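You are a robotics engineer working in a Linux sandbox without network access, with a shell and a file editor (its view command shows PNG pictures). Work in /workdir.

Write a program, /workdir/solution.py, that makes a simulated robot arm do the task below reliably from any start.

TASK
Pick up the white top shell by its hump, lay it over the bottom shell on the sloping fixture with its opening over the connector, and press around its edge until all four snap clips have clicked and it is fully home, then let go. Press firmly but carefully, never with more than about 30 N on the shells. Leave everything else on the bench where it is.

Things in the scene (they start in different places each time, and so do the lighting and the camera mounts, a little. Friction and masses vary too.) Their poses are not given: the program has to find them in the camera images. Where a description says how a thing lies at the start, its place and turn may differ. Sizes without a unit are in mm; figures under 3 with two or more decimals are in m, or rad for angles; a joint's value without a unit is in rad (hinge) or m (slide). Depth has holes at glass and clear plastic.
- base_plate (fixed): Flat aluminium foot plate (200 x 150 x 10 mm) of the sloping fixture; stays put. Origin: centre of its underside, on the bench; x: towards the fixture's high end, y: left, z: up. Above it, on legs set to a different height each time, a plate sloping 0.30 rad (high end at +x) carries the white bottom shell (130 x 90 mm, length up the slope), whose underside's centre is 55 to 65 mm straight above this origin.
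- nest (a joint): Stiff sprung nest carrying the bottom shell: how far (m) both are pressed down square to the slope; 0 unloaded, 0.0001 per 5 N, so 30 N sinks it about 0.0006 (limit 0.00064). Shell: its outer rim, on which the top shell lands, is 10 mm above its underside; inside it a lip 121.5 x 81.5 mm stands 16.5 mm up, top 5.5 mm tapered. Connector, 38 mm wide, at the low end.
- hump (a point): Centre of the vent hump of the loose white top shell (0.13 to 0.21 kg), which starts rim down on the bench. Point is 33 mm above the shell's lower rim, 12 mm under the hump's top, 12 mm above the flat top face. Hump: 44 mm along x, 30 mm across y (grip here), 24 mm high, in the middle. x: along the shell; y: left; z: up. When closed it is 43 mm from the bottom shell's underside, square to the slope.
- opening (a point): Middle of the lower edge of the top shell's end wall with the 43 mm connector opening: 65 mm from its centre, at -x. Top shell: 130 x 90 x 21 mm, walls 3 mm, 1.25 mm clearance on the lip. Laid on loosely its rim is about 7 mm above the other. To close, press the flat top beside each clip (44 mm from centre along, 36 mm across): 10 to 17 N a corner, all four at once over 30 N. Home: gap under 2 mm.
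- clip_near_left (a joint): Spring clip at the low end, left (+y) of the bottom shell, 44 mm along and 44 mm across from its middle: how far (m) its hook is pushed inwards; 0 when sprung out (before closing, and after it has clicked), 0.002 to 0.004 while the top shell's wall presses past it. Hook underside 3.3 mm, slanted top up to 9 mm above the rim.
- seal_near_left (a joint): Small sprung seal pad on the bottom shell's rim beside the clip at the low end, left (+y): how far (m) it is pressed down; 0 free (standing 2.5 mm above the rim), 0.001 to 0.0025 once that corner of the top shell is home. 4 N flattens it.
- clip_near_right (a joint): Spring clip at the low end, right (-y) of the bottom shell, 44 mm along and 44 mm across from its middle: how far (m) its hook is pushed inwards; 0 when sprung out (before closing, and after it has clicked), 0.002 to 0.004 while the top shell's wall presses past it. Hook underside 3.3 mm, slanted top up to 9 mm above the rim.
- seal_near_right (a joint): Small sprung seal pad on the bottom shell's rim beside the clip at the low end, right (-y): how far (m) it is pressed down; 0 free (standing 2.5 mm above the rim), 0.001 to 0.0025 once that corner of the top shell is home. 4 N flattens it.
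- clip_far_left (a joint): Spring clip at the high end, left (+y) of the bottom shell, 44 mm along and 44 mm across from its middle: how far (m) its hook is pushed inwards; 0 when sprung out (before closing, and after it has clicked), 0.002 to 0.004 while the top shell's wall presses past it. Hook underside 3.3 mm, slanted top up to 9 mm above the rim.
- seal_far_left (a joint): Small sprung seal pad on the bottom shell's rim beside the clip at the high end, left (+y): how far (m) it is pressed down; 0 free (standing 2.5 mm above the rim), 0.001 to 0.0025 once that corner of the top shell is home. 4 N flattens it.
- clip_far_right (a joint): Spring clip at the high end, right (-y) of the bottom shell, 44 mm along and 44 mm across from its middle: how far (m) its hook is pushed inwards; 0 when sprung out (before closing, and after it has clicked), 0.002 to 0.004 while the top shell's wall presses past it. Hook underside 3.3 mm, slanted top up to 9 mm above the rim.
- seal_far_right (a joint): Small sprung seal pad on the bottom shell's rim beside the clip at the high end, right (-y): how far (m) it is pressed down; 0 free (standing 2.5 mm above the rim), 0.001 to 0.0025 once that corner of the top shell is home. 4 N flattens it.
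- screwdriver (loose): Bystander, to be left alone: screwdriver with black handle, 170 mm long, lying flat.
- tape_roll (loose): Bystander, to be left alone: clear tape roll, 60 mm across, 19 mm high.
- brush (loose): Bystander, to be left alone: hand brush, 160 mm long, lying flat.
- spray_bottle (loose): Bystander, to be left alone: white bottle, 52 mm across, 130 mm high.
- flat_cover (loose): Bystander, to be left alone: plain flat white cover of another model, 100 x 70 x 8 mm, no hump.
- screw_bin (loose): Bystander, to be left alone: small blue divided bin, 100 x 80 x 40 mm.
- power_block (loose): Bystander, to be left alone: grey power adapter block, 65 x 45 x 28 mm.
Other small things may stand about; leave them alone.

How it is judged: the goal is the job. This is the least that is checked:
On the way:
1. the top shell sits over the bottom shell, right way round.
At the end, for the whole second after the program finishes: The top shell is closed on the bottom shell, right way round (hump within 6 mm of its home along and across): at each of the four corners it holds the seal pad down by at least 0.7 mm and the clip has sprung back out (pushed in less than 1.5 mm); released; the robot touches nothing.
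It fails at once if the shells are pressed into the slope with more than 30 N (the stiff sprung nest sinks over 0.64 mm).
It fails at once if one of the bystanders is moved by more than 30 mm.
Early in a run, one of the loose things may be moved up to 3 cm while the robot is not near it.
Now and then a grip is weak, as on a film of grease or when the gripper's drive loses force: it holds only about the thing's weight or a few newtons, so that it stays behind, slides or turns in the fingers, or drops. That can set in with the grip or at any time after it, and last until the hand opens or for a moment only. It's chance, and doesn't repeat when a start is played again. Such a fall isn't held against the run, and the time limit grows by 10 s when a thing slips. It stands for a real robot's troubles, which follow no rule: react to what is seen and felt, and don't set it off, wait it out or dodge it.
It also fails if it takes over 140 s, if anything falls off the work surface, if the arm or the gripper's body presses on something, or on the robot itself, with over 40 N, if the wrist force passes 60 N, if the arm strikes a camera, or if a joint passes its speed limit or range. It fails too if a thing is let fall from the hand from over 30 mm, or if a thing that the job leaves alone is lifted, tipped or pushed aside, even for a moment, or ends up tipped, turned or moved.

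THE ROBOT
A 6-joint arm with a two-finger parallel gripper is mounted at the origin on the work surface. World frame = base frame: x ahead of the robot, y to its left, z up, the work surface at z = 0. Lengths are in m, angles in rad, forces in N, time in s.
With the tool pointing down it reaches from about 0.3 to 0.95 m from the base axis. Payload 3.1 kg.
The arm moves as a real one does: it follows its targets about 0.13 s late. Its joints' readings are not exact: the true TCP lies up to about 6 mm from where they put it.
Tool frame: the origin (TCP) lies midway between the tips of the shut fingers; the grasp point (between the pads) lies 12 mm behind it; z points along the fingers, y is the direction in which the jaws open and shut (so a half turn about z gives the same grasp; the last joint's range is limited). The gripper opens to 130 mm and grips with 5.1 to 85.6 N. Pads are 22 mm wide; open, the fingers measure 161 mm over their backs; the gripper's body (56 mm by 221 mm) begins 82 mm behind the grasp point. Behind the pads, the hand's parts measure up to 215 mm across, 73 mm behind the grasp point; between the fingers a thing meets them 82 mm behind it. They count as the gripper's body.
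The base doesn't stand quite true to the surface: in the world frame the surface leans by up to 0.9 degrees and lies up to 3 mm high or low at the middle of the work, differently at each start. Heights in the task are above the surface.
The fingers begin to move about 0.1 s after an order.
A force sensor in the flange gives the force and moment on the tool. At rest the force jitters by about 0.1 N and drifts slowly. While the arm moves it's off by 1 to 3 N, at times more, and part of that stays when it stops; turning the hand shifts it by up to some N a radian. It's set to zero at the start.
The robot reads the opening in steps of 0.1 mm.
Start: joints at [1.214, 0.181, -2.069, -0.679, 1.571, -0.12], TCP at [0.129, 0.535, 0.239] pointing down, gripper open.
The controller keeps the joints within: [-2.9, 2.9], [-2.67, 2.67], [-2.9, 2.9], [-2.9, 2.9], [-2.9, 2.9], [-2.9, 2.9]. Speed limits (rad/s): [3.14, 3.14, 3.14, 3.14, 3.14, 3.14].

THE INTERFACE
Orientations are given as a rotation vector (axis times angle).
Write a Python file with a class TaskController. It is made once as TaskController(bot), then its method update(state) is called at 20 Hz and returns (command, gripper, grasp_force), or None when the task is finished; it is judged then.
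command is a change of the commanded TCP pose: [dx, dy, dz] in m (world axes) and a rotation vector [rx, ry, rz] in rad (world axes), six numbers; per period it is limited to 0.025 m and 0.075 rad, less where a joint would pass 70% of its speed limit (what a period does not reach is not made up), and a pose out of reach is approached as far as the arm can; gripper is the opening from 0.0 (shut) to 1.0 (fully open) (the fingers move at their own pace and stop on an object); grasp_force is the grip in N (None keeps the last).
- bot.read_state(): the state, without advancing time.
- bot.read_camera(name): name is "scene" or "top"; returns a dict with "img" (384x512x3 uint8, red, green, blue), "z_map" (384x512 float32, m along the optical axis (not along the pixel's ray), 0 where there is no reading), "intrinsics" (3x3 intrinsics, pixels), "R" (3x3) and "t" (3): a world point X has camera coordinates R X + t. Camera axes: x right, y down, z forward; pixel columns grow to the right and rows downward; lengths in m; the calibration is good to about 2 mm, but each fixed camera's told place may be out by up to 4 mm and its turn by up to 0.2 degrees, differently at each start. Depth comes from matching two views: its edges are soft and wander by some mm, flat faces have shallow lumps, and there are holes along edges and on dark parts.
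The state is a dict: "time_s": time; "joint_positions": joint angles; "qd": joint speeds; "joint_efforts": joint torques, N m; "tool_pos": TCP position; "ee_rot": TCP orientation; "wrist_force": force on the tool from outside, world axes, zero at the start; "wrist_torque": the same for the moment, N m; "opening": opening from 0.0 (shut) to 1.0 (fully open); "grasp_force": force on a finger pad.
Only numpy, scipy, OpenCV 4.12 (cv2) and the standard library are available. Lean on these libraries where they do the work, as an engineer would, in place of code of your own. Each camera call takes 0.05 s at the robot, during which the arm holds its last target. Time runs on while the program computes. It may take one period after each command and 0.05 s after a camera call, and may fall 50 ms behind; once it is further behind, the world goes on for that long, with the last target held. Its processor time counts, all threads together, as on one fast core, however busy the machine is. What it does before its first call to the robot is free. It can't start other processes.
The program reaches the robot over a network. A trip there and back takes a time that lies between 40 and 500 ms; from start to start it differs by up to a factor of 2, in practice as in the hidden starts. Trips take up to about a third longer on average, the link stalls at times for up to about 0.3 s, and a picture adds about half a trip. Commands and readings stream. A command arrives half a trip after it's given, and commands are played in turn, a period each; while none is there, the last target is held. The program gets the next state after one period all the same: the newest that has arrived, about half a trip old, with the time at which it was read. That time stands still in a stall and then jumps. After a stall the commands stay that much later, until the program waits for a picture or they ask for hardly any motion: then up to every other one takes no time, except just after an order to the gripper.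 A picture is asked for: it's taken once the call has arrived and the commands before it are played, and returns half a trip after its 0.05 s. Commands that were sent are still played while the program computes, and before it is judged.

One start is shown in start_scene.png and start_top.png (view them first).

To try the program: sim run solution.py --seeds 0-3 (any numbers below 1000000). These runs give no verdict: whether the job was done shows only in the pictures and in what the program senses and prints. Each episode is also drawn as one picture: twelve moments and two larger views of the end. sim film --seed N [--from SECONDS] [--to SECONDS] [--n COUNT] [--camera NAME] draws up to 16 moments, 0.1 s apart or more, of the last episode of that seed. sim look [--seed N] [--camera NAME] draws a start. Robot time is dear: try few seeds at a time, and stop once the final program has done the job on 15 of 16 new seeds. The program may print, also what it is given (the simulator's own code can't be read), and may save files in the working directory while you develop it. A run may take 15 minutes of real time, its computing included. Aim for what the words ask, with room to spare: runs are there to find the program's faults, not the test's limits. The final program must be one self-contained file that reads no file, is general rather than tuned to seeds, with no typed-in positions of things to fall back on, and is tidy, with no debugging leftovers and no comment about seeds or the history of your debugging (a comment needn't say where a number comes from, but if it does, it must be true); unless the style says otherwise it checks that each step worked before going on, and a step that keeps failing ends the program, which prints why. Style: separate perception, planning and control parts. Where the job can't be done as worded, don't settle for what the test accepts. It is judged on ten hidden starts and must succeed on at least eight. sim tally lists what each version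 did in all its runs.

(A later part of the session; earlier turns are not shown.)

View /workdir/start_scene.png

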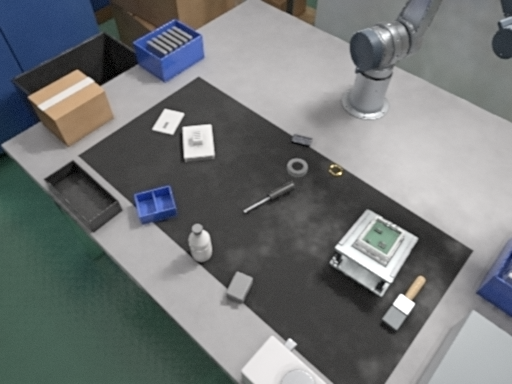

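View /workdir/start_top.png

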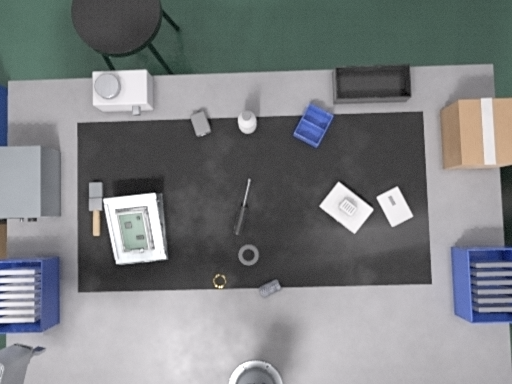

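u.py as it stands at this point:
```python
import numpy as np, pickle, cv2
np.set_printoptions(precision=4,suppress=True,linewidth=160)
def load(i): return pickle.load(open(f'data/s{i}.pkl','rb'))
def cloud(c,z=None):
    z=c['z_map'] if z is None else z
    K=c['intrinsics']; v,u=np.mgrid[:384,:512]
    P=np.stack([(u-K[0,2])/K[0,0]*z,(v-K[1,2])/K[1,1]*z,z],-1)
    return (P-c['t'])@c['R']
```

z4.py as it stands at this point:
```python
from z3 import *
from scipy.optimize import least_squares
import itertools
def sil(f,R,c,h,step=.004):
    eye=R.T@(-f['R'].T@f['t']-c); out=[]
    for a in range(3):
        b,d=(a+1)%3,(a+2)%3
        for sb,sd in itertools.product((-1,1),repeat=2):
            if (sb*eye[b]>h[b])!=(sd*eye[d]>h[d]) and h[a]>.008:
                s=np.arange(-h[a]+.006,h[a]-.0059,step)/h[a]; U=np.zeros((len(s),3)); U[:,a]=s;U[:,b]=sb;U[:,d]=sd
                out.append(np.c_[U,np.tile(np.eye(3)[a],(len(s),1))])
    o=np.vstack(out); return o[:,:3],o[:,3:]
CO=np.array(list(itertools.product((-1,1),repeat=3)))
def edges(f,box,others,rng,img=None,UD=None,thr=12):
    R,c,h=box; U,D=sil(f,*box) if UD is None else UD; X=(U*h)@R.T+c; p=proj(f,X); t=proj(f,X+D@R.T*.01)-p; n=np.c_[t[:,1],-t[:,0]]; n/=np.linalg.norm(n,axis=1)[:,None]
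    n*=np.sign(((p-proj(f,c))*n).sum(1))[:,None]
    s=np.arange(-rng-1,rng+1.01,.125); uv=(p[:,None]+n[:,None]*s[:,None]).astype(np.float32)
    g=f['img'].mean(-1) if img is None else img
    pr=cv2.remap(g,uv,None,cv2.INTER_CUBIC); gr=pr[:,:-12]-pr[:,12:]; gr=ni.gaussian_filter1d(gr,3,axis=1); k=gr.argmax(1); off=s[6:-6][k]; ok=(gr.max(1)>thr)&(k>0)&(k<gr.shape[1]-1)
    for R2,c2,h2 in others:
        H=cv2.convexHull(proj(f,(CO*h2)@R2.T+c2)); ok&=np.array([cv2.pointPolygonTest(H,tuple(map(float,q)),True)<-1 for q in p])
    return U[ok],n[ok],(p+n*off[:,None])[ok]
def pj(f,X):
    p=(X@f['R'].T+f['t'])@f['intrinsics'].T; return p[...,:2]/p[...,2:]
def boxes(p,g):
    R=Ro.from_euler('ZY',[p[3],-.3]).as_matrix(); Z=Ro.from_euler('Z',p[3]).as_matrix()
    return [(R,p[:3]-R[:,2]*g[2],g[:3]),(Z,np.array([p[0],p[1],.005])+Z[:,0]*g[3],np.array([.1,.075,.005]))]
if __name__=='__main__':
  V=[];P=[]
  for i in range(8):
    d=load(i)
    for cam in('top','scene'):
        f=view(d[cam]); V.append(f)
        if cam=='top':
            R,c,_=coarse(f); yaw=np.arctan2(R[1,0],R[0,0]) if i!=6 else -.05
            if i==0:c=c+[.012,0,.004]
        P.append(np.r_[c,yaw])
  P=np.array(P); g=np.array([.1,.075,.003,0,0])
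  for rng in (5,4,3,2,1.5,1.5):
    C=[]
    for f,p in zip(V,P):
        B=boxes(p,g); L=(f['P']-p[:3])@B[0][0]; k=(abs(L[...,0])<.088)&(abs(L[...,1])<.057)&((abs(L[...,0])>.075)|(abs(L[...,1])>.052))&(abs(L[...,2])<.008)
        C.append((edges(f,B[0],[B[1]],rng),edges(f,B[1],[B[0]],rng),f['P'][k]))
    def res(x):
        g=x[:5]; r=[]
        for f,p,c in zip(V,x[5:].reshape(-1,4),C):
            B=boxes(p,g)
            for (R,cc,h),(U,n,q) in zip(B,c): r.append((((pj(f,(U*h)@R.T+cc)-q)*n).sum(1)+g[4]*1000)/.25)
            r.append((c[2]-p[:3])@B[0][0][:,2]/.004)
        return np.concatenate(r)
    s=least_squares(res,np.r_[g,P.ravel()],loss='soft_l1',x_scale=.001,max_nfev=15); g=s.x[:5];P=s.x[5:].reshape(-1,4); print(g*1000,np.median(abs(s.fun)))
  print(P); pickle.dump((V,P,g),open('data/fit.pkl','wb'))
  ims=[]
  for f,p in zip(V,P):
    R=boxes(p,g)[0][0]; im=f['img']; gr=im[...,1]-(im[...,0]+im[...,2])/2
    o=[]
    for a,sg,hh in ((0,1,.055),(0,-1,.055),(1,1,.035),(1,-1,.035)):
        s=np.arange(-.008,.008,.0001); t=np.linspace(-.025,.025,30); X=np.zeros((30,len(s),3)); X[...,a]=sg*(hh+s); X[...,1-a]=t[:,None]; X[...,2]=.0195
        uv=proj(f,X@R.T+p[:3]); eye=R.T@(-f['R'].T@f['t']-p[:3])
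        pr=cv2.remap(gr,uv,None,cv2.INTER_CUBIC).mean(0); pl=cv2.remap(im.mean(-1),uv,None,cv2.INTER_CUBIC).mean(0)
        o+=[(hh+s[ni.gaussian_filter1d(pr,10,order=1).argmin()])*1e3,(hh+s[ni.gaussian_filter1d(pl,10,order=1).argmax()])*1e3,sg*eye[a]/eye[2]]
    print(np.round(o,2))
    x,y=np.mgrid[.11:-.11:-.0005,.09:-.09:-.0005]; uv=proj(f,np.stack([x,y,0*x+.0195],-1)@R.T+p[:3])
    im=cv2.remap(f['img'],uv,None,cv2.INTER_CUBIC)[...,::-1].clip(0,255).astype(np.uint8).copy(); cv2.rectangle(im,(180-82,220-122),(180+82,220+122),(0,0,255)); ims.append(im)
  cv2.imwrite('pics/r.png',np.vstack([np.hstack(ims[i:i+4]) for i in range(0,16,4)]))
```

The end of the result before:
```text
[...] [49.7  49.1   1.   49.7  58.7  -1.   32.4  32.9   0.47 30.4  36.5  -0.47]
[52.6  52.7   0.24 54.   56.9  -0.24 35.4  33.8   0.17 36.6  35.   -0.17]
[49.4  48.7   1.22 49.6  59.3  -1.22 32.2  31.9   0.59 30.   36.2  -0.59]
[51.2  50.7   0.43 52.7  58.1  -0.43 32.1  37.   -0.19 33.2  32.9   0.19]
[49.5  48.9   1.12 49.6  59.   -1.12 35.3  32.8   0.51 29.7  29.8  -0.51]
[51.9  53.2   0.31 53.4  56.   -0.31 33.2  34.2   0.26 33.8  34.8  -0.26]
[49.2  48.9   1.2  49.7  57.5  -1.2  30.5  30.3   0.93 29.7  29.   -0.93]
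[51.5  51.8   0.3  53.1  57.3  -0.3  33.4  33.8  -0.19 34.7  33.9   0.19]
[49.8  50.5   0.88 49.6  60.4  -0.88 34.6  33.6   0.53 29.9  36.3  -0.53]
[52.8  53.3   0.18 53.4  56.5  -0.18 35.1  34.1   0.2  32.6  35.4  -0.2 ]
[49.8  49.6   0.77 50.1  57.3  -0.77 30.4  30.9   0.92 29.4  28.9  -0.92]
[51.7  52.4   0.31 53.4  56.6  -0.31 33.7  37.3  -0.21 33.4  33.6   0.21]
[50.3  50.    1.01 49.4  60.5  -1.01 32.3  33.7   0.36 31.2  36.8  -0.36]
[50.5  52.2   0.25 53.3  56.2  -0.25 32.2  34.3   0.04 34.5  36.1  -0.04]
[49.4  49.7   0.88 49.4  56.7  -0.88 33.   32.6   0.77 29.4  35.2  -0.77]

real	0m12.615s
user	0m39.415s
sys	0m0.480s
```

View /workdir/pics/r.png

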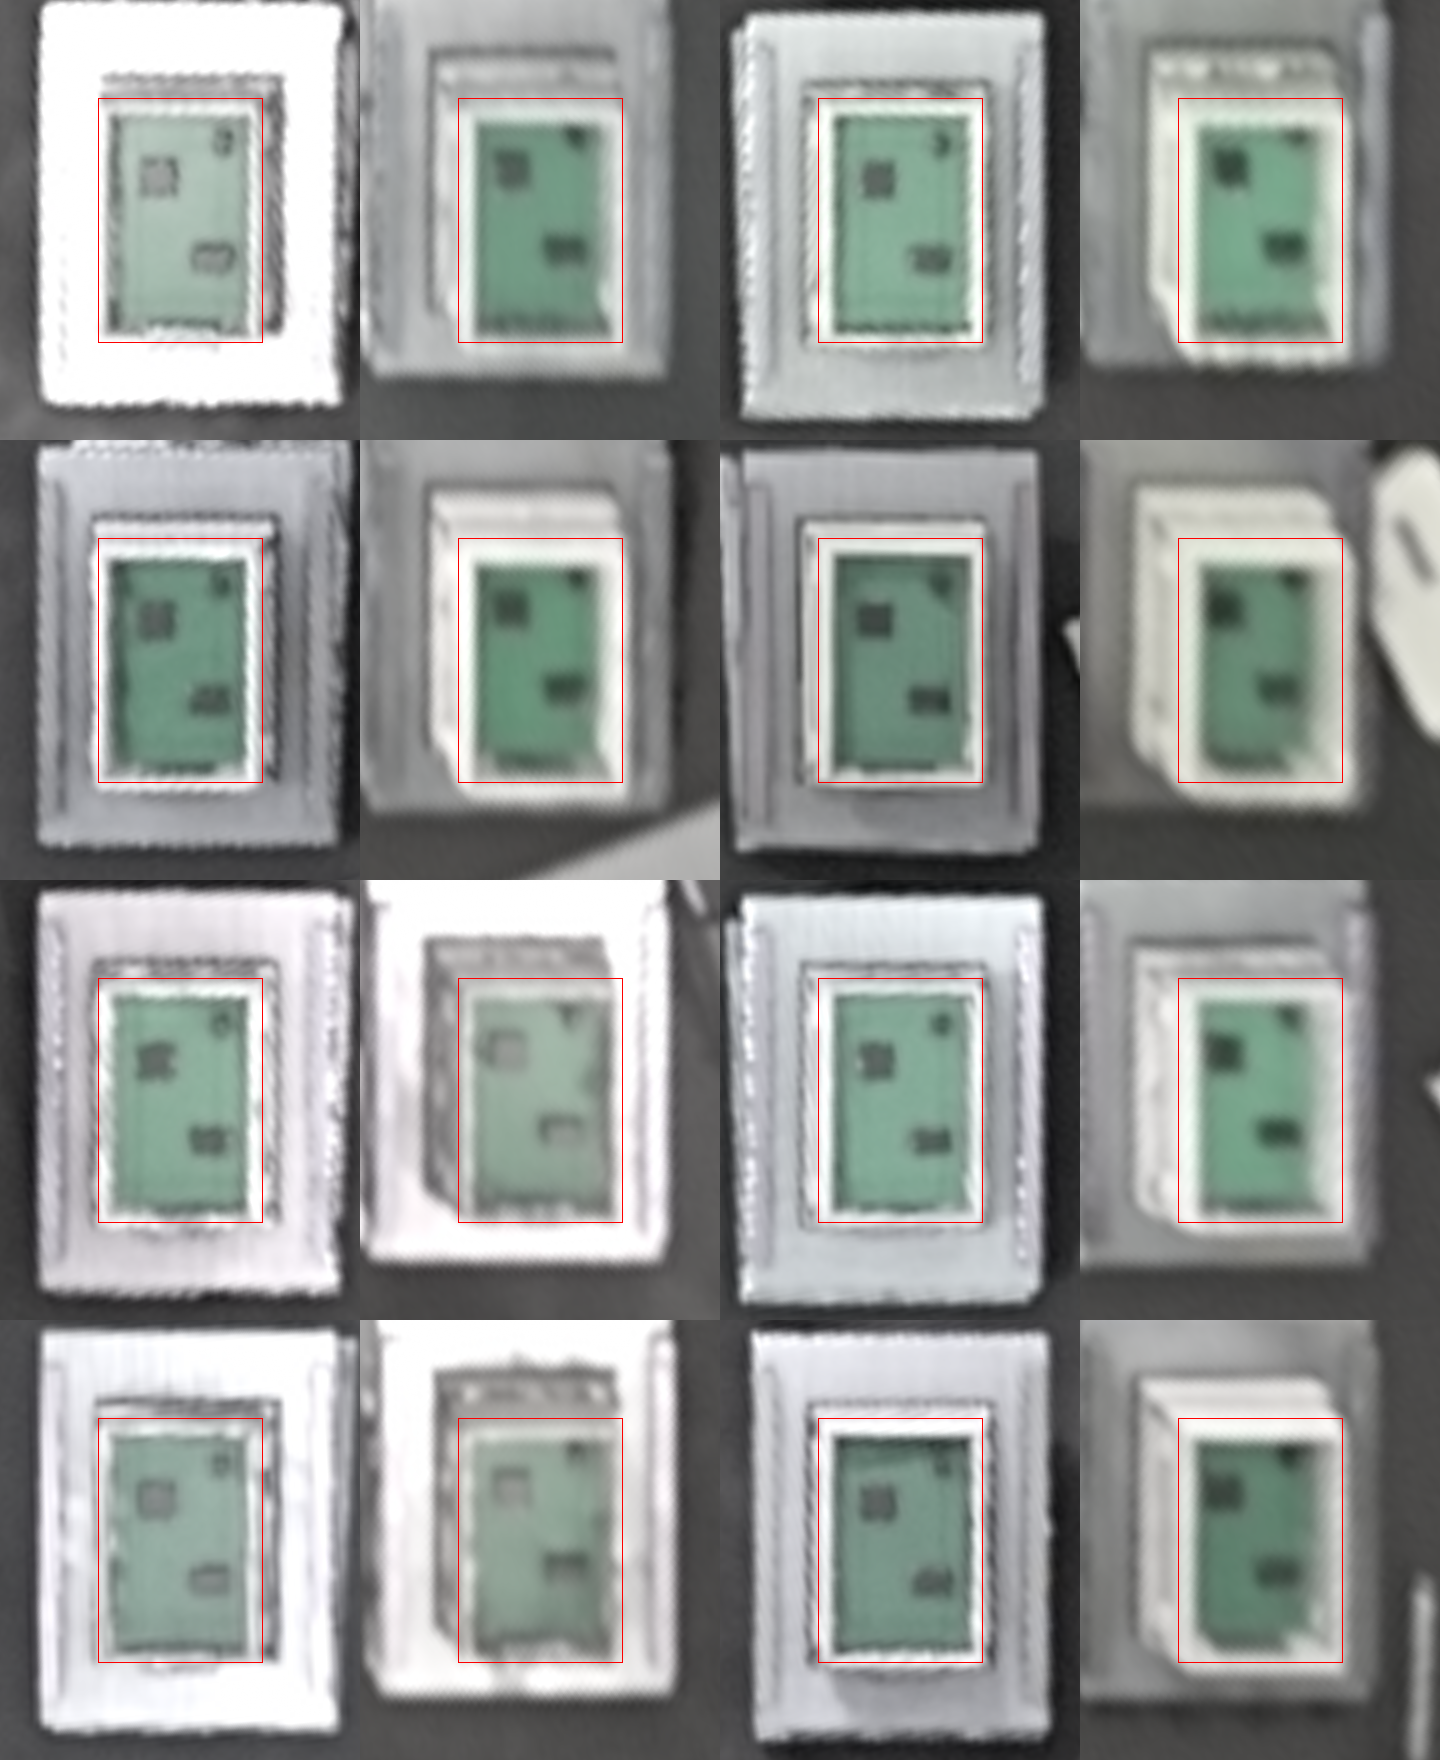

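```bash
cd /workdir; cat > z5.py <<'E'
from z4 import *
V,P,g=pickle.load(open('data/fit.pkl','rb')); g=np.r_[g,.0545,.035,.024,.003]
def bx(p,g):
    B=boxes(p,g); R=B[0][0]; return B+[(R,p[:3]+R[:,2]*g[7],np.array([g[5],g[6],1e-6]))]
for rng in (2,1.5,1.5,1.2):
    C=[]
    for f,p in zip(V,P):
        B=bx(p,g); L=(f['P']-p[:3])@B[0][0]; k=(abs(L[...,0])<.088)&(abs(L[...,1])<.057)&((abs(L[...,0])>.076))&(abs(L[...,2])<.008)
        k2=(abs(L[...,0])<.042)&(abs(L[...,1])<.024)&(abs(L[...,2]-.014)<.008)
        eye=B[0][0].T@(-f['R'].T@f['t']-p[:3]); s=np.linspace(-.85,.85,16); s2=np.linspace(-.85,.85,24)
        U=np.r_[np.c_[0*s+1,s,0*s],np.c_[s2,0*s2+np.sign(eye[1]),0*s2]]; D=np.array([[0,1,0]]*16+[[1,0,0]]*24)
        C.append((edges(f,B[0],[B[1]],rng),edges(f,B[1],[B[0]],rng),edges(f,B[2],[],rng,-f['img'][...,0],(U,D)),f['P'][k],f['P'][k2]))
    def res(x,rep=False):
        g=x[:9]; r=[]
        for f,p,c in zip(V,x[9:].reshape(-1,4),C):
            B=bx(p,g); o=[]
            for (R,cc,h),(U,n,q) in zip(B,c):
                r.append((((pj(f,(U*h)@R.T+cc)-q)*n).sum(1))/.25)
                o+=[np.median(r[-1][U[:,a]==s])/4 for a in(0,1) for s in(1,-1)]
            r.append((c[3]-p[:3])@B[0][0][:,2]/.004); o.append(r[-1].mean()*4); r.append(((c[4]-p[:3])@B[0][0][:,2]-g[8])/.004); o.append(r[-1].mean()*4)
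            if rep: print(np.round(o,2))
        return np.concatenate(r+[g[4:5]*1e4])
    s=least_squares(res,np.r_[g,P.ravel()],loss='soft_l1',x_scale=.001,max_nfev=15); g=s.x[:9];P=s.x[9:].reshape(-1,4); print(g*1000,np.median(abs(s.fun)))
res(s.x,True); print(P)
E
OMP_NUM_THREADS=1 python3 z5.py
```

```text
[98.6986 75.467   3.684  -1.2242  0.     52.9823 35.0814 23.1674 14.6193] 0.312143618141711
[98.5373 75.5571  3.6835 -1.3282  0.     52.6973 35.0056 23.0101 14.6256] 0.3153033323082255
[98.5075 75.5575  3.6384 -1.3576 -0.     52.6673 35.001  23.0208 14.6096] 0.31897428148959256
[98.5444 75.5655  3.6133 -1.3514 -0.     52.6508 34.9843 22.9565 14.5815] 0.30372404010976445
[-0.51   nan -0.26   nan  0.87  0.01   nan -0.17 -0.11   nan   nan -0.07 -0.13 -0.18]
[-0.06   nan   nan -0.04 -0.05   nan -0.04  0.33  0.08   nan -0.04   nan -0.15  0.04]
[-0.17   nan   nan  0.07   nan -0.17  0.01   nan  0.07   nan  0.07   nan  0.16 -0.18]
[-0.44  0.22   nan -0.28  0.2    nan -0.31  0.02  0.21   nan  0.07   nan -1.02 -0.14]
[ 0.27   nan  0.18   nan -0.06  0.07   nan -0.02  0.2    nan   nan  0.34 -0.55  0.48]
[-0.12  0.47   nan -0.29  0.06   nan -0.18  0.08  0.2    nan  0.07   nan -0.06 -0.54]
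[ 0.21   nan   nan  0.06  0.47  0.19  0.21   nan -0.17   nan -0.16   nan  0.03  0.39]
[0.12 0.22  nan 0.45 0.19  nan 0.06 0.68 0.06  nan 0.06  nan 0.69 0.6 ]
[0.07  nan 0.07  nan  nan 0.22  nan 0.09 0.18  nan  nan 0.07 0.01 0.27]
[-0.42 -0.3    nan -0.05  0.09   nan  0.08  1.08 -0.28   nan -0.17   nan -0.41  0.29]
[-0.06   nan -0.42  0.08   nan -0.16  0.18   nan -0.07   nan -0.06   nan -0.19  0.25]
[ 0.09  0.08   nan -0.12 -0.02   nan -0.08  0.09 -0.04   nan  0.02   nan -0.16 -0.71]
[ 0.21   nan  0.21   nan  0.08  0.32   nan  0.32 -0.05   nan   nan  0.08  0.29  0.32]
[ 0.07 -0.29   nan -0.17 -0.05   nan -0.16  0.7  -0.16   nan -0.05   nan  0.08 -0.79]
[-0.07   nan   nan  0.07   nan -0.13   nan   nan  0.09   nan  0.07   nan -0.12  0.15]
[ 0.2  -0.04   nan -0.04  0.06   nan  0.18  0.69 -0.06   nan -0.18   nan  1.17 -0.04]
[[ 0.4765  0.2699  0.0557 -0.3352]
 [ 0.4661  0.2668  0.0549 -0.3365]
 [ 0.6206 -0.1665  0.0604  0.3134]
 [ 0.6218 -0.1733  0.061   0.3177]
 [ 0.4371  0.2388  0.057  -0.2876]
 [ 0.4258  0.2408  0.0569 -0.2841]
 [ 0.525  -0.304   0.0602  0.0574]
 [ 0.5239 -0.3039  0.0586  0.0737]
 [ 0.5654  0.1739  0.0605 -0.2996]
 [ 0.5629  0.1742  0.0592 -0.2913]
 [ 0.6072 -0.2531  0.0582 -0.1515]
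 [ 0.6081 -0.2558  0.0578 -0.1515]
 [ 0.5427  0.2023  0.0634 -0.084 ]
 [ 0.544   0.2035  0.0628 -0.0895]
 [ 0.547  -0.0852  0.0582 -0.1935]
 [ 0.5431 -0.0838  0.0573 -0.1898]]
```

```bash
cd /workdir; cat > p1.py <<'E'
"""Lay the top shell on the bottom shell of the sloping fixture and snap it shut.

Perception turns pictures into poses, planning turns poses into hand targets, control
streams motions to the arm, and TaskController runs the steps and checks each of them.
Poses are 4x4 matrices in the bench frame: the world frame levelled onto the work surface.
The top shell's frame is at the middle of its rim; the fixture's is at the middle of the
bottom shell's underside, with x up the slope.
"""
import itertools
from collections import deque

import cv2
import numpy as np
from scipy import ndimage
from scipy.optimize import least_squares
from scipy.spatial.transform import Rotation

cv2.setNumThreads(1)

SLOPE = 0.30
SHELL_HALF = np.array([0.065, 0.045, 0.0105])
SHELL_HEIGHT = 0.021
HUMP_TOP = 0.045
HUMP_WIDTH = 0.030
RIM_HEIGHT = 0.010
FOOT_HALF = np.array([0.100, 0.075, 0.005])
# Measured in the camera pictures.
PLATE_HALF = np.array([0.0985, 0.0755, 0.0036])
PLATE_SHIFT = 0.0014
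LIP_INNER_HALF = np.array([0.0540, 0.0350, 0.0])
LIP_INNER_HEIGHT = 0.023
BOARD_HEIGHT = 0.0146

PERIOD = 0.05
FULL_OPENING = 0.130


class StepFailed(Exception):
    """A step did not have the effect it should have had."""


# ---------------------------------------------------------------- geometry

def shift(x=0.0, y=0.0, z=0.0):
    pose = np.eye(4)
    pose[:3, 3] = x, y, z
    return pose


def turn(x=0.0, y=0.0, z=0.0):
    """The pose that turns by a rotation vector."""
    pose = np.eye(4)
    pose[:3, :3] = Rotation.from_rotvec([x, y, z]).as_matrix()
    return pose


def inverse(pose):
    return np.linalg.inv(pose)


def apply(pose, points):
    return np.asarray(points) @ pose[:3, :3].T + pose[:3, 3]


def rotvec(pose):
    return Rotation.from_matrix(pose[:3, :3]).as_rotvec()


def yaw_of(pose):
    return np.arctan2(pose[1, 0], pose[0, 0])


def wrap(angle):
    return (angle + np.pi) % (2 * np.pi) - np.pi


def grid(xs, ys, zs):
    return np.stack(np.meshgrid(xs, ys, zs, indexing="ij"), -1).reshape(-1, 3)


# -------------------------------------------------------------- perception

class View:
    """The mean of a camera's frames, placed in the bench frame by the pose `bench`."""

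    def __init__(self, frames, bench):
        self.img = np.mean([f["img"] for f in frames], 0, dtype=np.float32)
        self.grey = cv2.cvtColor(self.img, cv2.COLOR_RGB2GRAY)
        depths = np.array([f["z_map"] for f in frames])
        count = (depths > 0).sum(0)
        self.depth = np.where(count > 0, depths.sum(0) / np.maximum(count, 1), np.nan)
        self.K = np.asarray(frames[0]["intrinsics"])
        told = shift(*frames[0]["t"])
        told[:3, :3] = frames[0]["R"]
        self.to_camera = told @ bench
        self.eye = inverse(self.to_camera)[:3, 3]
        rows, cols = np.indices(self.depth.shape)
        rays = np.stack([cols, rows, np.ones_like(rows)], -1) @ np.linalg.inv(self.K).T
        self.points = apply(inverse(self.to_camera), rays * self.depth[..., None])

    def project(self, points):
        pixels = apply(self.to_camera, points) @ self.K.T
        return pixels[..., :2] / pixels[..., 2:]

    def sample(self, image, points, order=0):
        pixels = self.project(points)
        return ndimage.map_coordinates(image, [pixels[..., 1], pixels[..., 0]],
                                       order=order, cval=np.nan)

    def beyond(self, points):
        """How far behind each point the seen surface lies; negative if it hides the point."""
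        return self.sample(self.depth, points) - apply(self.to_camera, points)[..., 2]


def fit_plane(points, bands):
    """Frame on the plane, near z = 0, that most points lie on, found in narrowing bands."""
    design = np.c_[points[:, :2], np.ones(len(points))]
    plane = np.array([0.0, 0.0, np.median(points[:, 2])])
    for band in bands:
        near = abs(points[:, 2] - design @ plane) < band
        plane = np.linalg.lstsq(design[near], points[near, 2], rcond=None)[0]
    return shift(z=plane[2]) @ turn(np.arctan(plane[1]), -np.arctan(plane[0]))


def find_bench(view):
    """The bench frame in the world, from a view that is still in the world frame."""
    points = view.points[::2, ::2].reshape(-1, 3)
    x, y, z = points.T
    return fit_plane(points[(x > 0.2) & (np.hypot(x, y) < 0.95) & (abs(z) < 0.025)],
                     (0.02, 0.01, 0.007, 0.007))


def box_edge(half, axis, signs):
    """Points and directions along the edge of a box that runs along `axis` at `signs`."""
    count = int(half[axis] / 0.002)
    points = np.tile(half * signs, (count, 1))
    points[:, axis] = np.linspace(0.005 - half[axis], half[axis] - 0.005, count)
    return np.c_[points, np.tile(np.eye(3)[axis], (count, 1))]


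def silhouette(view, box, half):
    """Points and directions along the edges that outline a flat box, in the box's frame."""
    eye = apply(inverse(box), view.eye)
    edges = []
    for axis, side, level in itertools.product((0, 1), (-1, 1), (-1, 1)):
        if (side * eye[1 - axis] > half[1 - axis]) != (level * eye[2] > half[2]):
            edges.append(box_edge(half, axis, (side, side, level)))
    return np.vstack(edges)


class EdgeMatches:
    """Edge points of a part of a body, each matched to the strongest outward fall in
    brightness within `reach` pixels. Hidden edges and faint ones are left out."""

    def __init__(self, view, image, pose, part, edges, reach, contrast):
        model = apply(part, edges[:, :3])
        points = apply(pose, model)
        pixels = view.project(points)
        along = view.project(apply(pose @ part, edges[:, :3] + 0.01 * edges[:, 3:])) - pixels
        normals = along[:, ::-1] * (1, -1) / np.linalg.norm(along, axis=1, keepdims=True)
        outward = pixels - view.project((pose @ part)[:3, 3])
        normals *= np.sign((normals * outward).sum(1, keepdims=True))
        steps = np.arange(-reach - 1, reach + 1.01, 0.125)
        lines = pixels[:, None] + normals[:, None] * steps[:, None]
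        profiles = cv2.remap(image, lines.astype(np.float32), None, cv2.INTER_CUBIC)
        fall = ndimage.gaussian_filter1d(profiles[:, :-12] - profiles[:, 12:], 3, axis=1)
        best = fall.argmax(1)
        depths = cv2.remap(view.depth, lines.astype(np.float32), None, cv2.INTER_NEAREST)
        hidden = (depths < apply(view.to_camera, points)[:, 2:] - 0.04).any(1)
        good = (fall.max(1) > contrast) & (best > 0) & (best < fall.shape[1] - 1) & ~hidden
        self.view, self.model, self.normals = view, model[good], normals[good]
        self.axes = edges[good, 3:].argmax(1)
        self.found = lines[np.arange(len(best)), best + 6][good]

    def errors(self, pose):
        """Distances in pixels between the edges of the body at `pose` and those found."""
        return ((self.view.project(apply(pose, self.model)) - self.found) * self.normals).sum(1)


def refine(pose, matches, surface, heights, moved, spread):
    """The pose `moved(pose, change)` that best fits the edges and puts the surface points
    at their heights; `spread` is the likely size of each number in the change."""
    def errors(scaled):
        trial = moved(pose, scaled * spread)
        depth = apply(inverse(trial), surface)[:, 2] - heights
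        return np.concatenate([m.errors(trial) / 0.25 for m in matches] + [depth / 0.005, scaled])

    fit = least_squares(errors, np.zeros(len(spread)), loss="soft_l1", ftol=1e-4, max_nfev=25)
    return moved(pose, fit.x * spread)


def points_near(view, pose, radius):
    """Seen points within `radius` of a frame, in that frame, and their colours."""
    near = ((view.points - pose[:3, 3]) ** 2).sum(-1) < radius ** 2
    return apply(inverse(pose), view.points[near]), view.img[near]


def blobs(mask, least):
    labels, _ = ndimage.label(mask)
    sizes = np.bincount(labels.ravel())
    return [labels == i for i in np.argsort(-sizes) if i and sizes[i] >= least]


def spot_fixture(view):
    """Rough pose of the fixture, from the green circuit board in the bottom shell."""
    red, green, blue = np.moveaxis(view.img, -1, 0)
    height = view.points[..., 2]
    is_board = (2 * green - red - blue > 20) & (green > blue) & (height > 0.04) & (height < 0.11)
    for blob in blobs(is_board, 300):
        board = view.points[blob]
        plane = fit_plane(board, (0.05, 0.008, 0.005))
        if abs(np.arccos(plane[2, 2]) - SLOPE) > 0.12:
            continue
        uphill = np.arctan2(-plane[1, 2], -plane[0, 2])
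        centre, _, angle = cv2.minAreaRect(board[:, :2].astype(np.float32))
        yaw = uphill + wrap(4 * (np.radians(angle) - uphill)) / 4
        return (shift(*centre, board[:, 2].mean()) @ turn(z=yaw) @ turn(y=-SLOPE)
                @ shift(x=0.003, z=-BOARD_HEIGHT))
    raise StepFailed("the fixture is not to be seen")


def fit_fixture(view, pose):
    """Exact pose of the fixture, from the outlines of its plates and of the lip, and depth."""
    def moved(start, change):
        return shift(*(start[:3, 3] + change[:3])) @ turn(z=yaw_of(start) + change[3]) @ turn(y=-SLOPE)

    def clear_of(pixels, box, half):
        corners = view.project(apply(box, grid((-1, 1), (-1, 1), (-1, 1)) * half))
        hull = cv2.convexHull(corners.astype(np.float32))
        return np.array([cv2.pointPolygonTest(hull, tuple(p), True) < -0.5 for p in pixels])

    for reach in (4, 3, 2, 1.5, 1.2):
        plate = shift(x=PLATE_SHIFT, z=-PLATE_HALF[2]), PLATE_HALF
        foot = turn(y=SLOPE) @ shift(z=FOOT_HALF[2] - pose[2, 3]), FOOT_HALF
        near_side = np.sign(apply(inverse(pose), view.eye))
        lip = np.vstack([box_edge(LIP_INNER_HALF, axis, near_side) for axis in (0, 1)])
        matches = [EdgeMatches(view, -view.img[..., 0], pose, shift(z=LIP_INNER_HEIGHT), lip, reach, 12)]
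        for (part, half), (other, other_half) in ((plate, foot), (foot, plate)):
            edges = silhouette(view, pose @ part, half)
            free = clear_of(view.project(apply(pose @ part, edges[:, :3])), pose @ other, other_half)
            if free.any():
                matches.append(EdgeMatches(view, view.grey, pose, part, edges[free], reach, 12))
        local, _ = points_near(view, pose, 0.11)
        x, y, z = abs(local.T)
        on_board = (x < 0.042) & (y < 0.024) & (abs(local[:, 2] - BOARD_HEIGHT) < 0.009)
        flat = on_board | ((x > 0.076) & (x < 0.088) & (y < 0.057) & (z < 0.009))
        pose = refine(pose, matches, apply(pose, local[flat]), BOARD_HEIGHT * on_board[flat],
                      moved, np.array([0.01, 0.01, 0.01, 0.1]))
    errors = np.concatenate([m.errors(pose) for m in matches])
    if (abs(errors) < 0.5).sum() < 70 or not 0.051 < pose[2, 3] < 0.069:
        raise StepFailed("the fixture does not fit its picture")
    return pose


def spot_shell(view):
    """Rough pose of the top shell lying on the bench: a white slab with a hump in the middle."""
    height = view.points[..., 2]
    is_white = view.img.min(-1) > np.maximum(110, 0.75 * view.img.max(-1))
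    for blob in blobs(is_white & (height > 0.013) & (height < 0.07), 700):
        points = view.points[blob]
        centre, size, angle = cv2.minAreaRect(points[:, :2].astype(np.float32))
        middle = points[np.linalg.norm(points[:, :2] - centre, axis=1) < 0.01, 2]
        face = np.median(points[:, 2])
        if (abs(max(size) - 0.13) < 0.015 and abs(min(size) - 0.09) < 0.015
                and len(middle) and np.median(middle) > face + 0.012):
            yaw = np.radians(angle + (90 if size[0] < size[1] else 0))
            return shift(*centre, face - SHELL_HEIGHT) @ turn(z=yaw)
    return None


def search_shell(views, guess, distance, angle):
    """Rough pose of the top shell near a guess, from depth. It may be partly hidden."""
    face = guess @ shift(z=SHELL_HEIGHT)
    local, colours = map(np.vstack, zip(*(points_near(v, face, 0.075) for v in views)))
    x, y, z = abs(local.T)
    on_face = (colours.min(1) > 90) & (x < 0.06) & (y < 0.04) & (z < 0.025) & ((x > 0.028) | (y > 0.03))
    if on_face.sum() < 80:
        raise StepFailed("the top shell is not where it should be")
    face = face @ fit_plane(local[on_face], (0.025, 0.012, 0.008, 0.006, 0.005))

    def ring(margin):
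        half = (SHELL_HALF + margin) * (1, 1, 0)
        return np.vstack([box_edge(half, axis, side)[::4, :3] for axis in (0, 1) for side in (-1, 1)])

    steps = np.arange(-distance, distance + 1e-6, 0.003)
    offsets = grid(steps, steps, [0.0])
    best, best_score = None, -np.inf
    for yaw in np.arange(-angle, angle + 1e-6, 0.06):
        inner, outer = (apply(face, offsets[:, None] + apply(turn(z=yaw), ring(m))) for m in (-0.004, 0.005))
        score = sum((abs(v.beyond(inner)) < 0.008).sum(1) - (abs(v.beyond(outer)) < 0.008).sum(1) for v in views)
        if score.max() > best_score:
            best, best_score = shift(*offsets[score.argmax()]) @ turn(z=yaw), score.max()
    return face @ best @ shift(z=-SHELL_HEIGHT)


def fit_shell(views, pose):
    """Exact pose of the top shell, from its outline and the depth of its flat top."""
    def moved(start, change):
        return start @ shift(*change[:3]) @ turn(*change[3:])

    body = shift(z=SHELL_HALF[2])
    for reach in (2.5, 1.5, 1.0):
        matches = [EdgeMatches(v, v.grey, pose, body, silhouette(v, pose @ body, SHELL_HALF), reach, 15)
                   for v in views]
        local = np.vstack([points_near(v, pose, 0.08)[0] for v in views])
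        x, y, z = abs(local - (0, 0, SHELL_HEIGHT)).T
        flat = (x > 0.030) & (x < 0.058) & (y < 0.038) & (z < 0.009)
        pose = refine(pose, matches, apply(pose, local[flat]), SHELL_HEIGHT,
                      moved, np.array([0.005, 0.005, 0.005, 0.05, 0.05, 0.05]))
    axes = np.concatenate([m.axes[abs(m.errors(pose)) < 0.5] for m in matches])
    if np.bincount(axes, minlength=2).min() < 12 or flat.sum() < 100:
        raise StepFailed("the top shell does not fit its picture")
    return pose


def end_wall_brightness(view, pose):
    """Of the end wall that faces the camera: its side (+1 or -1), how many pixels high it
    shows, and the brightness of its lower middle as a share of that beside it."""
    side = np.sign(apply(inverse(pose), view.eye)[0])
    x, heights = [side * SHELL_HALF[0]], np.linspace(0.003, 0.009, 4)
    patches = [apply(pose, grid(x, np.linspace(a, b, 8), heights))
               for a, b in ((-0.014, 0.014), (0.028, 0.039), (-0.039, -0.028))]
    middle, left, right = (view.sample(view.grey, p, order=1).mean() for p in patches)
    foot, top, beside = view.project(apply(pose, [(*x, 0, 0), (*x, 0, SHELL_HEIGHT), (*x, 0.01, 0)]))
    pixels = abs(np.linalg.det([top - foot, beside - foot])) / np.linalg.norm(beside - foot)
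    facing = abs(apply(inverse(pose), view.eye)[0]) > SHELL_HALF[0]
    hidden = (view.beyond(np.vstack(patches)) < -0.03).mean() > 0.1
    return side, pixels if facing and not hidden else 0.0, middle / min(left, right)
E
cat > t1.py <<'E'
from u import load; from p1 import *; import time
for i in range(8):
    d=load(i); t=time.process_time(); V={c:View(d[c][:2],find_bench(View(d[c][:2],np.eye(4)))) for c in d}
    f0=spot_fixture(V['top']); f=fit_fixture(V['top'],f0); g=fit_fixture(V['scene'],f); t1=time.process_time()
    print(i,f[:3,3],(f0-f)[:3,3],(g-f)[:3,3],np.array([yaw_of(x) for x in (f0,f,g)]),round(t1-t,2))
    s0=spot_shell(V['top']); s=fit_shell([V['top']],s0);t1=time.process_time(); s1=search_shell([V['scene']],s@shift(.015,.02)@turn(z=.2),.039,.42); s2=fit_shell([V['scene']],s1)
    print('   ',s[:3,3],(s2-s)[:3,3]-(g-f)[:3,3],s[2,:2],s2[2,:2],round(yaw_of(s)-yaw_of(s2),4),np.array(end_wall_brightness(V['scene'],s2)),np.array(end_wall_brightness(V['top'],s)),round(time.process_time()-t1,2))
E
OMP_NUM_THREADS=1 python3 t1.py
```

```text
0 [0.4754 0.2703 0.0556] [ 0.0005 -0.0002 -0.0012] [-0.011  -0.0029 -0.0013] [-0.3446 -0.338  -0.3372] 0.16
    [ 0.6829 -0.2335 -0.    ] [0.0013 0.0019 0.0011] [ 0.0064 -0.0047] [-0.0132  0.005 ] 0.0052 [1.     4.0506 1.0445] [1.     0.1441 0.9899] 0.07
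1 [ 0.6195 -0.167   0.0599] [0.0016 0.0003 0.0009] [ 0.0006 -0.0071  0.0002] [0.306  0.3148 0.3151] 0.15
    [ 0.5613  0.3244 -0.0004] [-0.0019 -0.0005 -0.0018] [ 0.0063 -0.0218] [ 0.0011 -0.0284] -0.0117 [1.     2.8461 0.9235] [-1.      1.3163  0.9628] 0.07
2 [0.4357 0.2394 0.0567] [ 0.0007 -0.0006  0.0008] [-0.0112  0.0018  0.0001] [-0.2871 -0.2883 -0.285 ] 0.13
    [ 0.579  -0.2552 -0.0001] [-0.0011 -0.0012  0.    ] [ 0.0129 -0.014 ] [-0.0227  0.0824] 6.2603 [-1.      2.904   0.9399] [1.     0.1673 1.0618] 0.07
3 [ 0.5238 -0.3041  0.0599] [ 0.0012 -0.0008  0.001 ] [-0.0013  0.0002 -0.0016] [0.0442 0.0577 0.0689] 0.13
    [ 0.4319  0.2665 -0.0003] [0.0006 0.0017 0.0014] [-0.0048  0.0242] [-0.0129  0.0661] -0.0071 [-1.      1.9172  0.9978] [-1.      1.1722  0.9794] 0.07
4 [0.5643 0.1743 0.0602] [ 0.0017 -0.0005  0.0011] [-0.0026  0.0003 -0.0012] [-0.3064 -0.2998 -0.291 ] 0.15
    [ 0.6769 -0.1318 -0.0011] [0.0045 0.0025 0.002 ] [-0.0084  0.0362] [0.0061 0.0067] -0.0047 [1.     1.236  1.0227] [1.     0.6772 0.9777] 0.07
5 [ 0.606  -0.2529  0.0581] [ 0.0017 -0.0007  0.0008] [ 0.0007 -0.0027 -0.0011] [-0.1656 -0.1505 -0.1533] 0.14
    [0.5872 0.2437 0.    ] [-0.0034  0.0006  0.0007] [ 0.0033 -0.0536] [-0.0004  0.0085] -0.0066 [1.     2.9488 0.677 ] [-1.      1.0389  0.9981] 0.07
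6 [0.5415 0.2024 0.0629] [0.0028 0.0006 0.0007] [ 0.001   0.0012 -0.0005] [-0.0855 -0.084  -0.0884] 0.13
    [ 0.5149 -0.2582 -0.0006] [-0.002  -0.0025  0.0004] [-0.0088 -0.046 ] [-0.0512 -0.1623] -0.0421 [1.    2.644 1.047] [1.     0.8394 0.9621] 0.07
7 [ 0.5457 -0.0851  0.0578] [-0.0002 -0.0005 -0.0001] [-0.004   0.0016 -0.0008] [-0.2022 -0.1943 -0.19  ] 0.13
    [ 0.6277  0.1502 -0.0011] [0.0026 0.0015 0.002 ] [ 0.0025 -0.0434] [-0.0082 -0.0194] -0.0072 [1.     3.4601 0.9976] [-1.      0.7768  1.0462] 0.07
```

```bash
cd /workdir; cat > viz.py <<'E'
import numpy as np, cv2
from p1 import *
def over(v,pose,r=36,S=400,half=SHELL_HALF):
    c=v.project(apply(pose,[0,0,.01])); k=S/(2*r); M=np.array([[k,0,S/2-k*c[0]],[0,k,S/2-k*c[1]]])
    im=cv2.warpAffine(v.img[...,::-1].copy(),M,(S,S),flags=cv2.INTER_CUBIC).clip(0,255).astype(np.uint8)
    C=grid((-1,1),(-1,1),(0,2))*half
    for i in range(8):
        p=v.project(apply(pose,C[i]))*k+M[:,2]; cv2.circle(im,tuple(np.round(p).astype(int)),2,(0,0,255) if i%2 else (0,255,0),-1)
    return im
def wall(v,pose):
    side=np.sign(apply(inverse(pose),v.eye)[0]); z,y=np.mgrid[.035:-.015:166j,-.06:.06:400j]
    im=cv2.remap(v.img[...,::-1].copy(),v.project(apply(pose,np.stack([0*y+side*.065,y,z],-1))).astype(np.float32),None,cv2.INTER_CUBIC).clip(0,255).astype(np.uint8)
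    im[[46,116],::6]=(0,0,255); return im
E
cat > t2.py <<'E'
from u import load; from viz import *
ims=[]
for i in range(8):
    d=load(i); B={c:find_bench(View(d[c][:2],np.eye(4))) for c in d}; V={c:View(d[c][:2],B[c]) for c in d}
    f=fit_fixture(V['top'],spot_fixture(V['top'])); g=fit_fixture(V['scene'],f); v=View(d['scene'][:2],B['scene']@shift(*(g-f)[:3,3]))
    s=fit_shell([V['top']],spot_shell(V['top'])); s=shift(*s[:2,3])@turn(z=yaw_of(s))
    ims.append(np.vstack([over(v,s),wall(v,s)]))
cv2.imwrite('pics/r.png',np.vstack([np.hstack(ims[:4]),np.hstack(ims[4:])]))
E
python3 t2.py
```

View /workdir/pics/r.png

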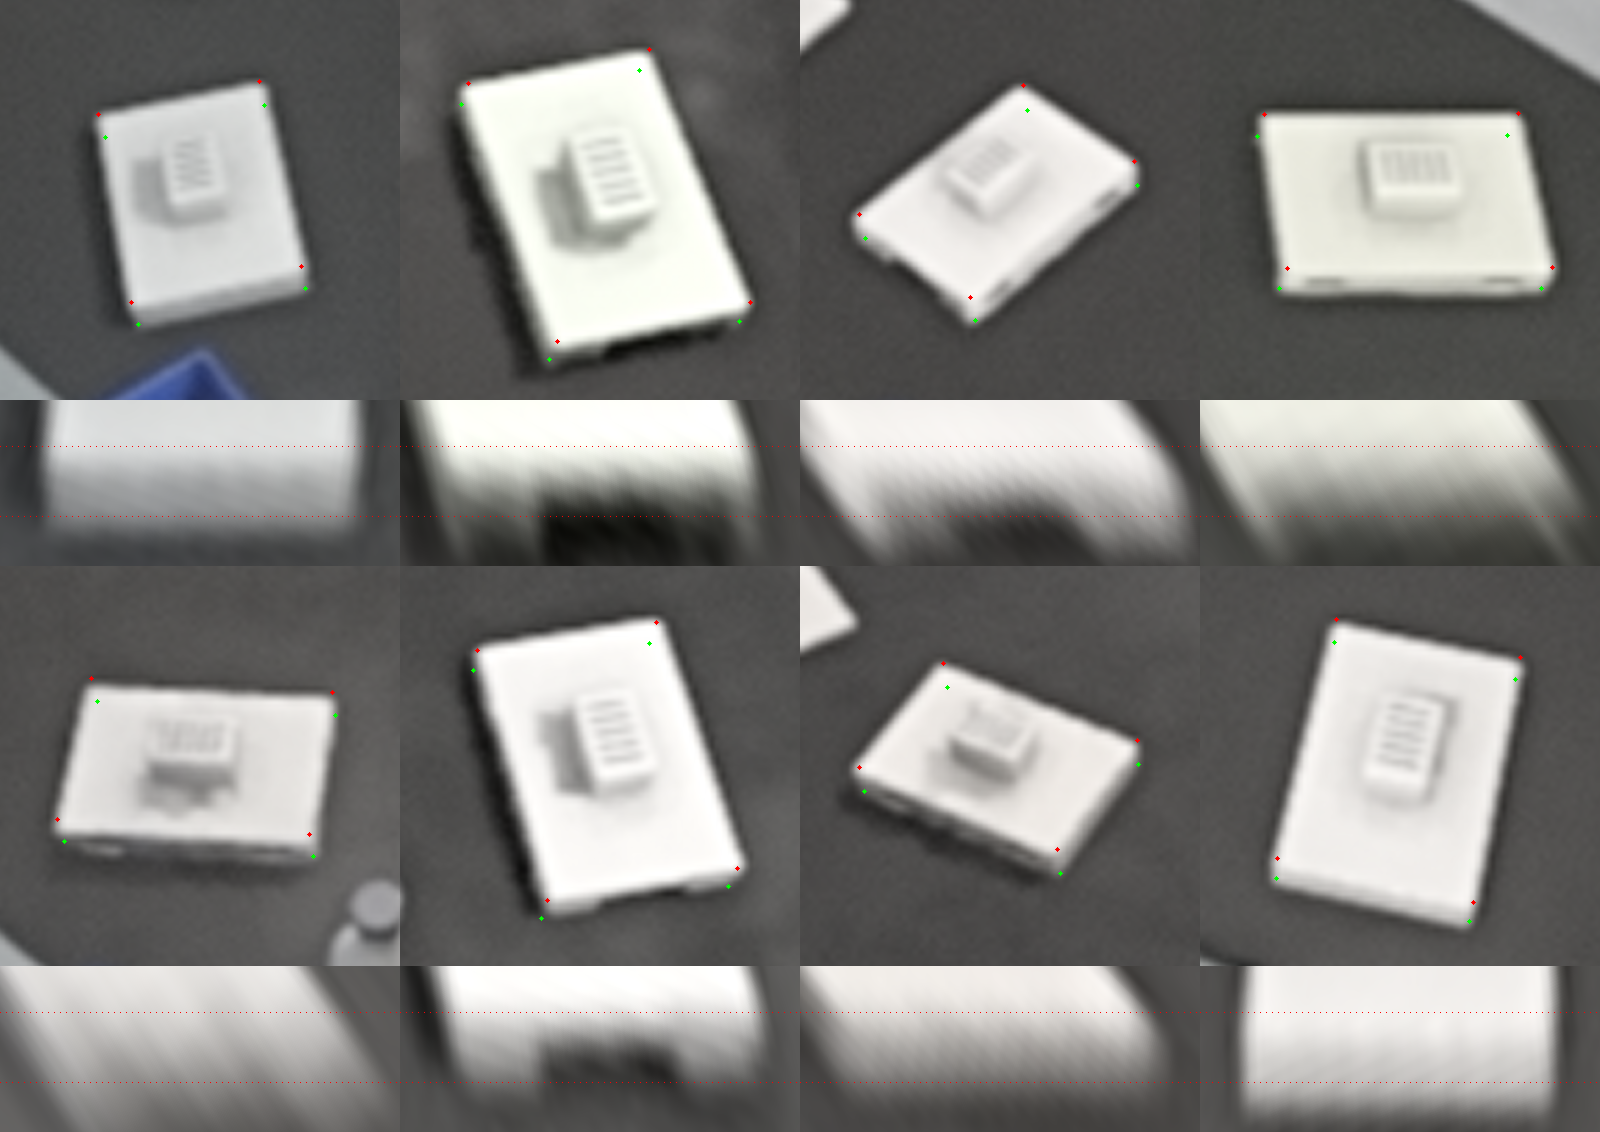

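```bash
cd /workdir; cat > p2.py <<'E'


# ---------------------------------------------------------------- planning

HAND_DOWN = turn(x=np.pi)
HALF_TURN = turn(z=np.pi)
SHOULDER_OFFSET = 0.066
WRIST_LIMIT = 2.75


def wrist_angle(hand):
    """Angle of the last joint for a hand that points about downwards."""
    x, y = hand[:2, 3]
    return wrap(np.arctan2(y, x) - np.arcsin(SHOULDER_OFFSET / np.hypot(x, y)) - yaw_of(hand))


def path(start, goal, speed, spin):
    """A smooth straight motion, one pose per period, that turns the way the last joint can."""
    swing = wrap(np.arctan2(goal[1, 3], goal[0, 3]) - np.arctan2(start[1, 3], start[0, 3]))
    rough = swing - (wrist_angle(goal) - wrist_angle(start))
    yaw = rough + wrap(yaw_of(goal) - yaw_of(start) - rough)
    lean = rotvec(inverse(turn(z=yaw) @ start) @ goal)
    travel = goal[:3, 3] - start[:3, 3]
    distance, angle = np.linalg.norm(travel), np.hypot(yaw, np.linalg.norm(lean))
    duration = max(1.5 * distance / speed, 1.5 * angle / spin, 2.2 * np.sqrt(distance), 0.2)
    phases = np.linspace(0, 1, int(duration / PERIOD) + 2)[1:]
    return [shift(*(start[:3, 3] + s * travel)) @ turn(z=s * yaw) @ turn(*rotvec(start)) @ turn(*(s * lean))
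            for s in phases ** 2 * (3 - 2 * phases)]


def at_height(pose, height):
    return shift(z=height - pose[2, 3]) @ pose


class Workspace:
    """What stands on the bench, apart from the top shell."""

    def __init__(self, views, shell):
        self.views = views
        top = views[0]
        height = ndimage.median_filter(np.nan_to_num(top.points[..., 2]), 3)
        on_shell = (abs(apply(inverse(shell), top.points)[..., :2]) < SHELL_HALF[:2] + 0.012).all(-1)
        beside_hole = ndimage.binary_dilation(ndimage.binary_opening(np.isnan(top.depth)))
        taken = ((height > 0.006) | beside_hole) & ~on_shell & ~np.isnan(top.depth)
        self.things = np.c_[top.points[taken][:, :2], height[taken]]
        self.tree = cKDTree(self.things[:, :2])

    def travel_height(self, start, goal):
        """Height of the fingertips at which hand and shell clear everything along a line."""
        line = np.linspace(start[:2, 3], goal[:2, 3], 25)

        def tallest(radius):
            return max(self.things[i, 2].max(initial=0.0) for i in self.tree.query_ball_point(line, radius))

        return max(tallest(0.10) + 0.07, tallest(0.15) - 0.02)

    def viewing_pose(self, fixture):
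        """A pose for the top shell, lined up with the fixture and near it, over free bench
        and against a dark background in both cameras."""
        spots = grid(*[np.arange(-0.36, 0.361, 0.015)] * 2, [0.0]) + fixture[:3, 3]
        spots = spots[abs(np.hypot(spots[:, 0], spots[:, 1]) - 0.58) < 0.18]
        outline = grid(np.linspace(-0.08, 0.08, 11), np.linspace(-0.06, 0.06, 9), [0.01]) @ fixture[:3, :3].T
        bright = sum((~(v.sample(v.grey, spots[:, None] + outline) < 115)).mean(1) for v in self.views)
        cramped = np.maximum(0.10 - self.tree.query(spots[:, :2])[0], 0)
        cost = np.linalg.norm(spots - fixture[:3, 3], axis=1) + bright + 20 * cramped
        return shift(*(spots[cost.argmin()] - fixture[:3, 3])) @ fixture
E
cat > exp_tail.py <<'E'
import pickle
class TaskController:
    def __init__(s,bot): s.bot=bot; s.g=None; s.log=[]; s.pics={}; s.tag=''; s.op=.06
    def update(s,st):
        s.st=st
        if s.g is None: s.g=s.run(); s.cmd=shift(*st['tool_pos'])@turn(*st['ee_rot']); s.B=np.eye(4)
        s.log.append((s.tag,st,s.B@s.cmd))
        try: p=next(s.g)
        except StopIteration:
            pickle.dump((s.log,s.pics),open('data/e_%d.pkl'%(abs(s.pics['0'][0]['t'][0])*1e6),'wb')); return None
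        a,b=s.B@s.cmd,s.B@p; s.cmd=p
        return np.r_[(b-a)[:3,3],rotvec(b@inverse(a))],s.op/.13,28
    def move(s,g,v=.4):
        yield from path(s.cmd,g,v,1.3)
    def wait(s,t):
        for _ in range(int(t/.05)): yield s.cmd
    def snap(s,n):
        s.pics[n]=[s.bot.read_camera(c) for c in('top','scene')]+[s.bot.read_state()]; return s.pics[n]
    def touch(s,v,F,dmax):
        yield from s.wait(.8); f0=s.st['wrist_force']
        for _ in range(int(dmax/v/.05)):
            if -(s.st['wrist_force']-f0)@s.cmd[:3,2]>F: break
            yield s.cmd@shift(z=v*.05)
        yield from s.wait(1.5)
    def run(s):
        fr=s.snap('0'); B=[find_bench(View([f],np.eye(4))) for f in fr[:2]]; V=[View([f],b) for f,b in zip(fr,B)]
        f=fit_fixture(V[0],spot_fixture(V[0])); g=fit_fixture(V[1],f); B[1]=B[1]@shift(*(g-f)[:3,3]); V[1]=View([fr[1]],B[1])
        s.B=B[0]; s.cmd=inverse(s.B)@s.cmd
        sh=fit_shell(V[:1],spot_shell(V[0])); sh=shift(*sh[:2,3])@turn(z=yaw_of(sh)); W=Workspace(V,sh)
        if apply(inverse(sh),V[1].eye)[0]<0: sh=sh@HALF_TURN
        yield from s.move(at_height(sh@HAND_DOWN,.2)); yield from s.move(at_height(sh@HAND_DOWN,.08)); yield from s.wait(.3); s.snap('hover')
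        yield from s.move(at_height(sh@HAND_DOWN,.033)); s.tag='touch'; yield from s.touch(.005,3,.03)
        s.tag='back'; yield from s.move(s.cmd@shift(z=-.004)); s.op=0; yield from s.wait(1.5); s.tag='carry'
        hold=shift(z=.023)@HAND_DOWN; vp=W.viewing_pose(f)@hold; h=W.travel_height(s.cmd,vp); print(vp[:3,3],h)
        for p in (at_height(s.cmd,h),at_height(vp,h),vp): yield from s.move(p)
        yield from s.wait(.4); fr=s.snap('view'); V=[View([x],b) for x,b in zip(fr,B)]
        try: m=fit_shell(V,search_shell(V,vp@inverse(hold),.018,.12))
        except StepFailed as e: print(e); return
        print(inverse(vp@inverse(hold))@m); m[:3,:3]=f[:3,:3]; hold=inverse(m)@s.cmd
        ab=f@shift(z=.045)@hold; h=W.travel_height(s.cmd,ab)
        for p in (at_height(s.cmd,h),at_height(ab,h),ab): yield from s.move(p)
        yield from s.wait(.4); s.snap('above'); yield from s.move(f@shift(z=.032)@hold); s.tag='lay'; yield from s.touch(.002,5,.03); s.snap('laid')
        s.tag='rel'; s.op=.05; yield from s.wait(1); yield from s.move(s.cmd@shift(z=-.04)); s.op=0
        yield from s.wait(.5); s.snap('released')
        for i,(x,y) in enumerate(((1,1),(1,-1),(-1,-1),(-1,1))):
            s.tag='go'; c=lambda z: f@shift(x*.04,y*.033,z)@hold
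            yield from s.move(c(.052)); yield from s.move(c(.021)); s.tag='press%d'%i; yield from s.touch(.0012,17,.016); s.tag='go'; yield from s.move(c(.052))
        yield from s.move(shift(z=.1)@s.cmd); yield from s.move(shift(.25,.45,.25)@turn(z=1)@HAND_DOWN); yield from s.wait(.3); s.snap('end')
E
sed -i 's/^from scipy.spatial.transform/from scipy.spatial import cKDTree\n&/' p1.py
cat p1.py p2.py exp_tail.py > exp.py; sim run exp.py --seeds 0
```

```text
seed 0: ran (109.04 s, 0.44 s of it while the program computed)
  peaks (forces smoothed over 0.04 s; joint_speed as a share of its limit): {'wrist_N': 24.88, 'joint_speed': 0.55}
  printed:
    [0.67900852 0.25751913 0.07772351] 0.1994138061076302
    [[ 0.99997282  0.00526139 -0.00516534 -0.01391676]
     [-0.00514029  0.99971798  0.02318479  0.00576839]
     [ 0.00528586 -0.02315761  0.99971785 -0.00212948]
     [ 0.          0.          0.          1.        ]]
seed 0 drawn, picture: /workdir/pics/film_9_0.png
1 run
```

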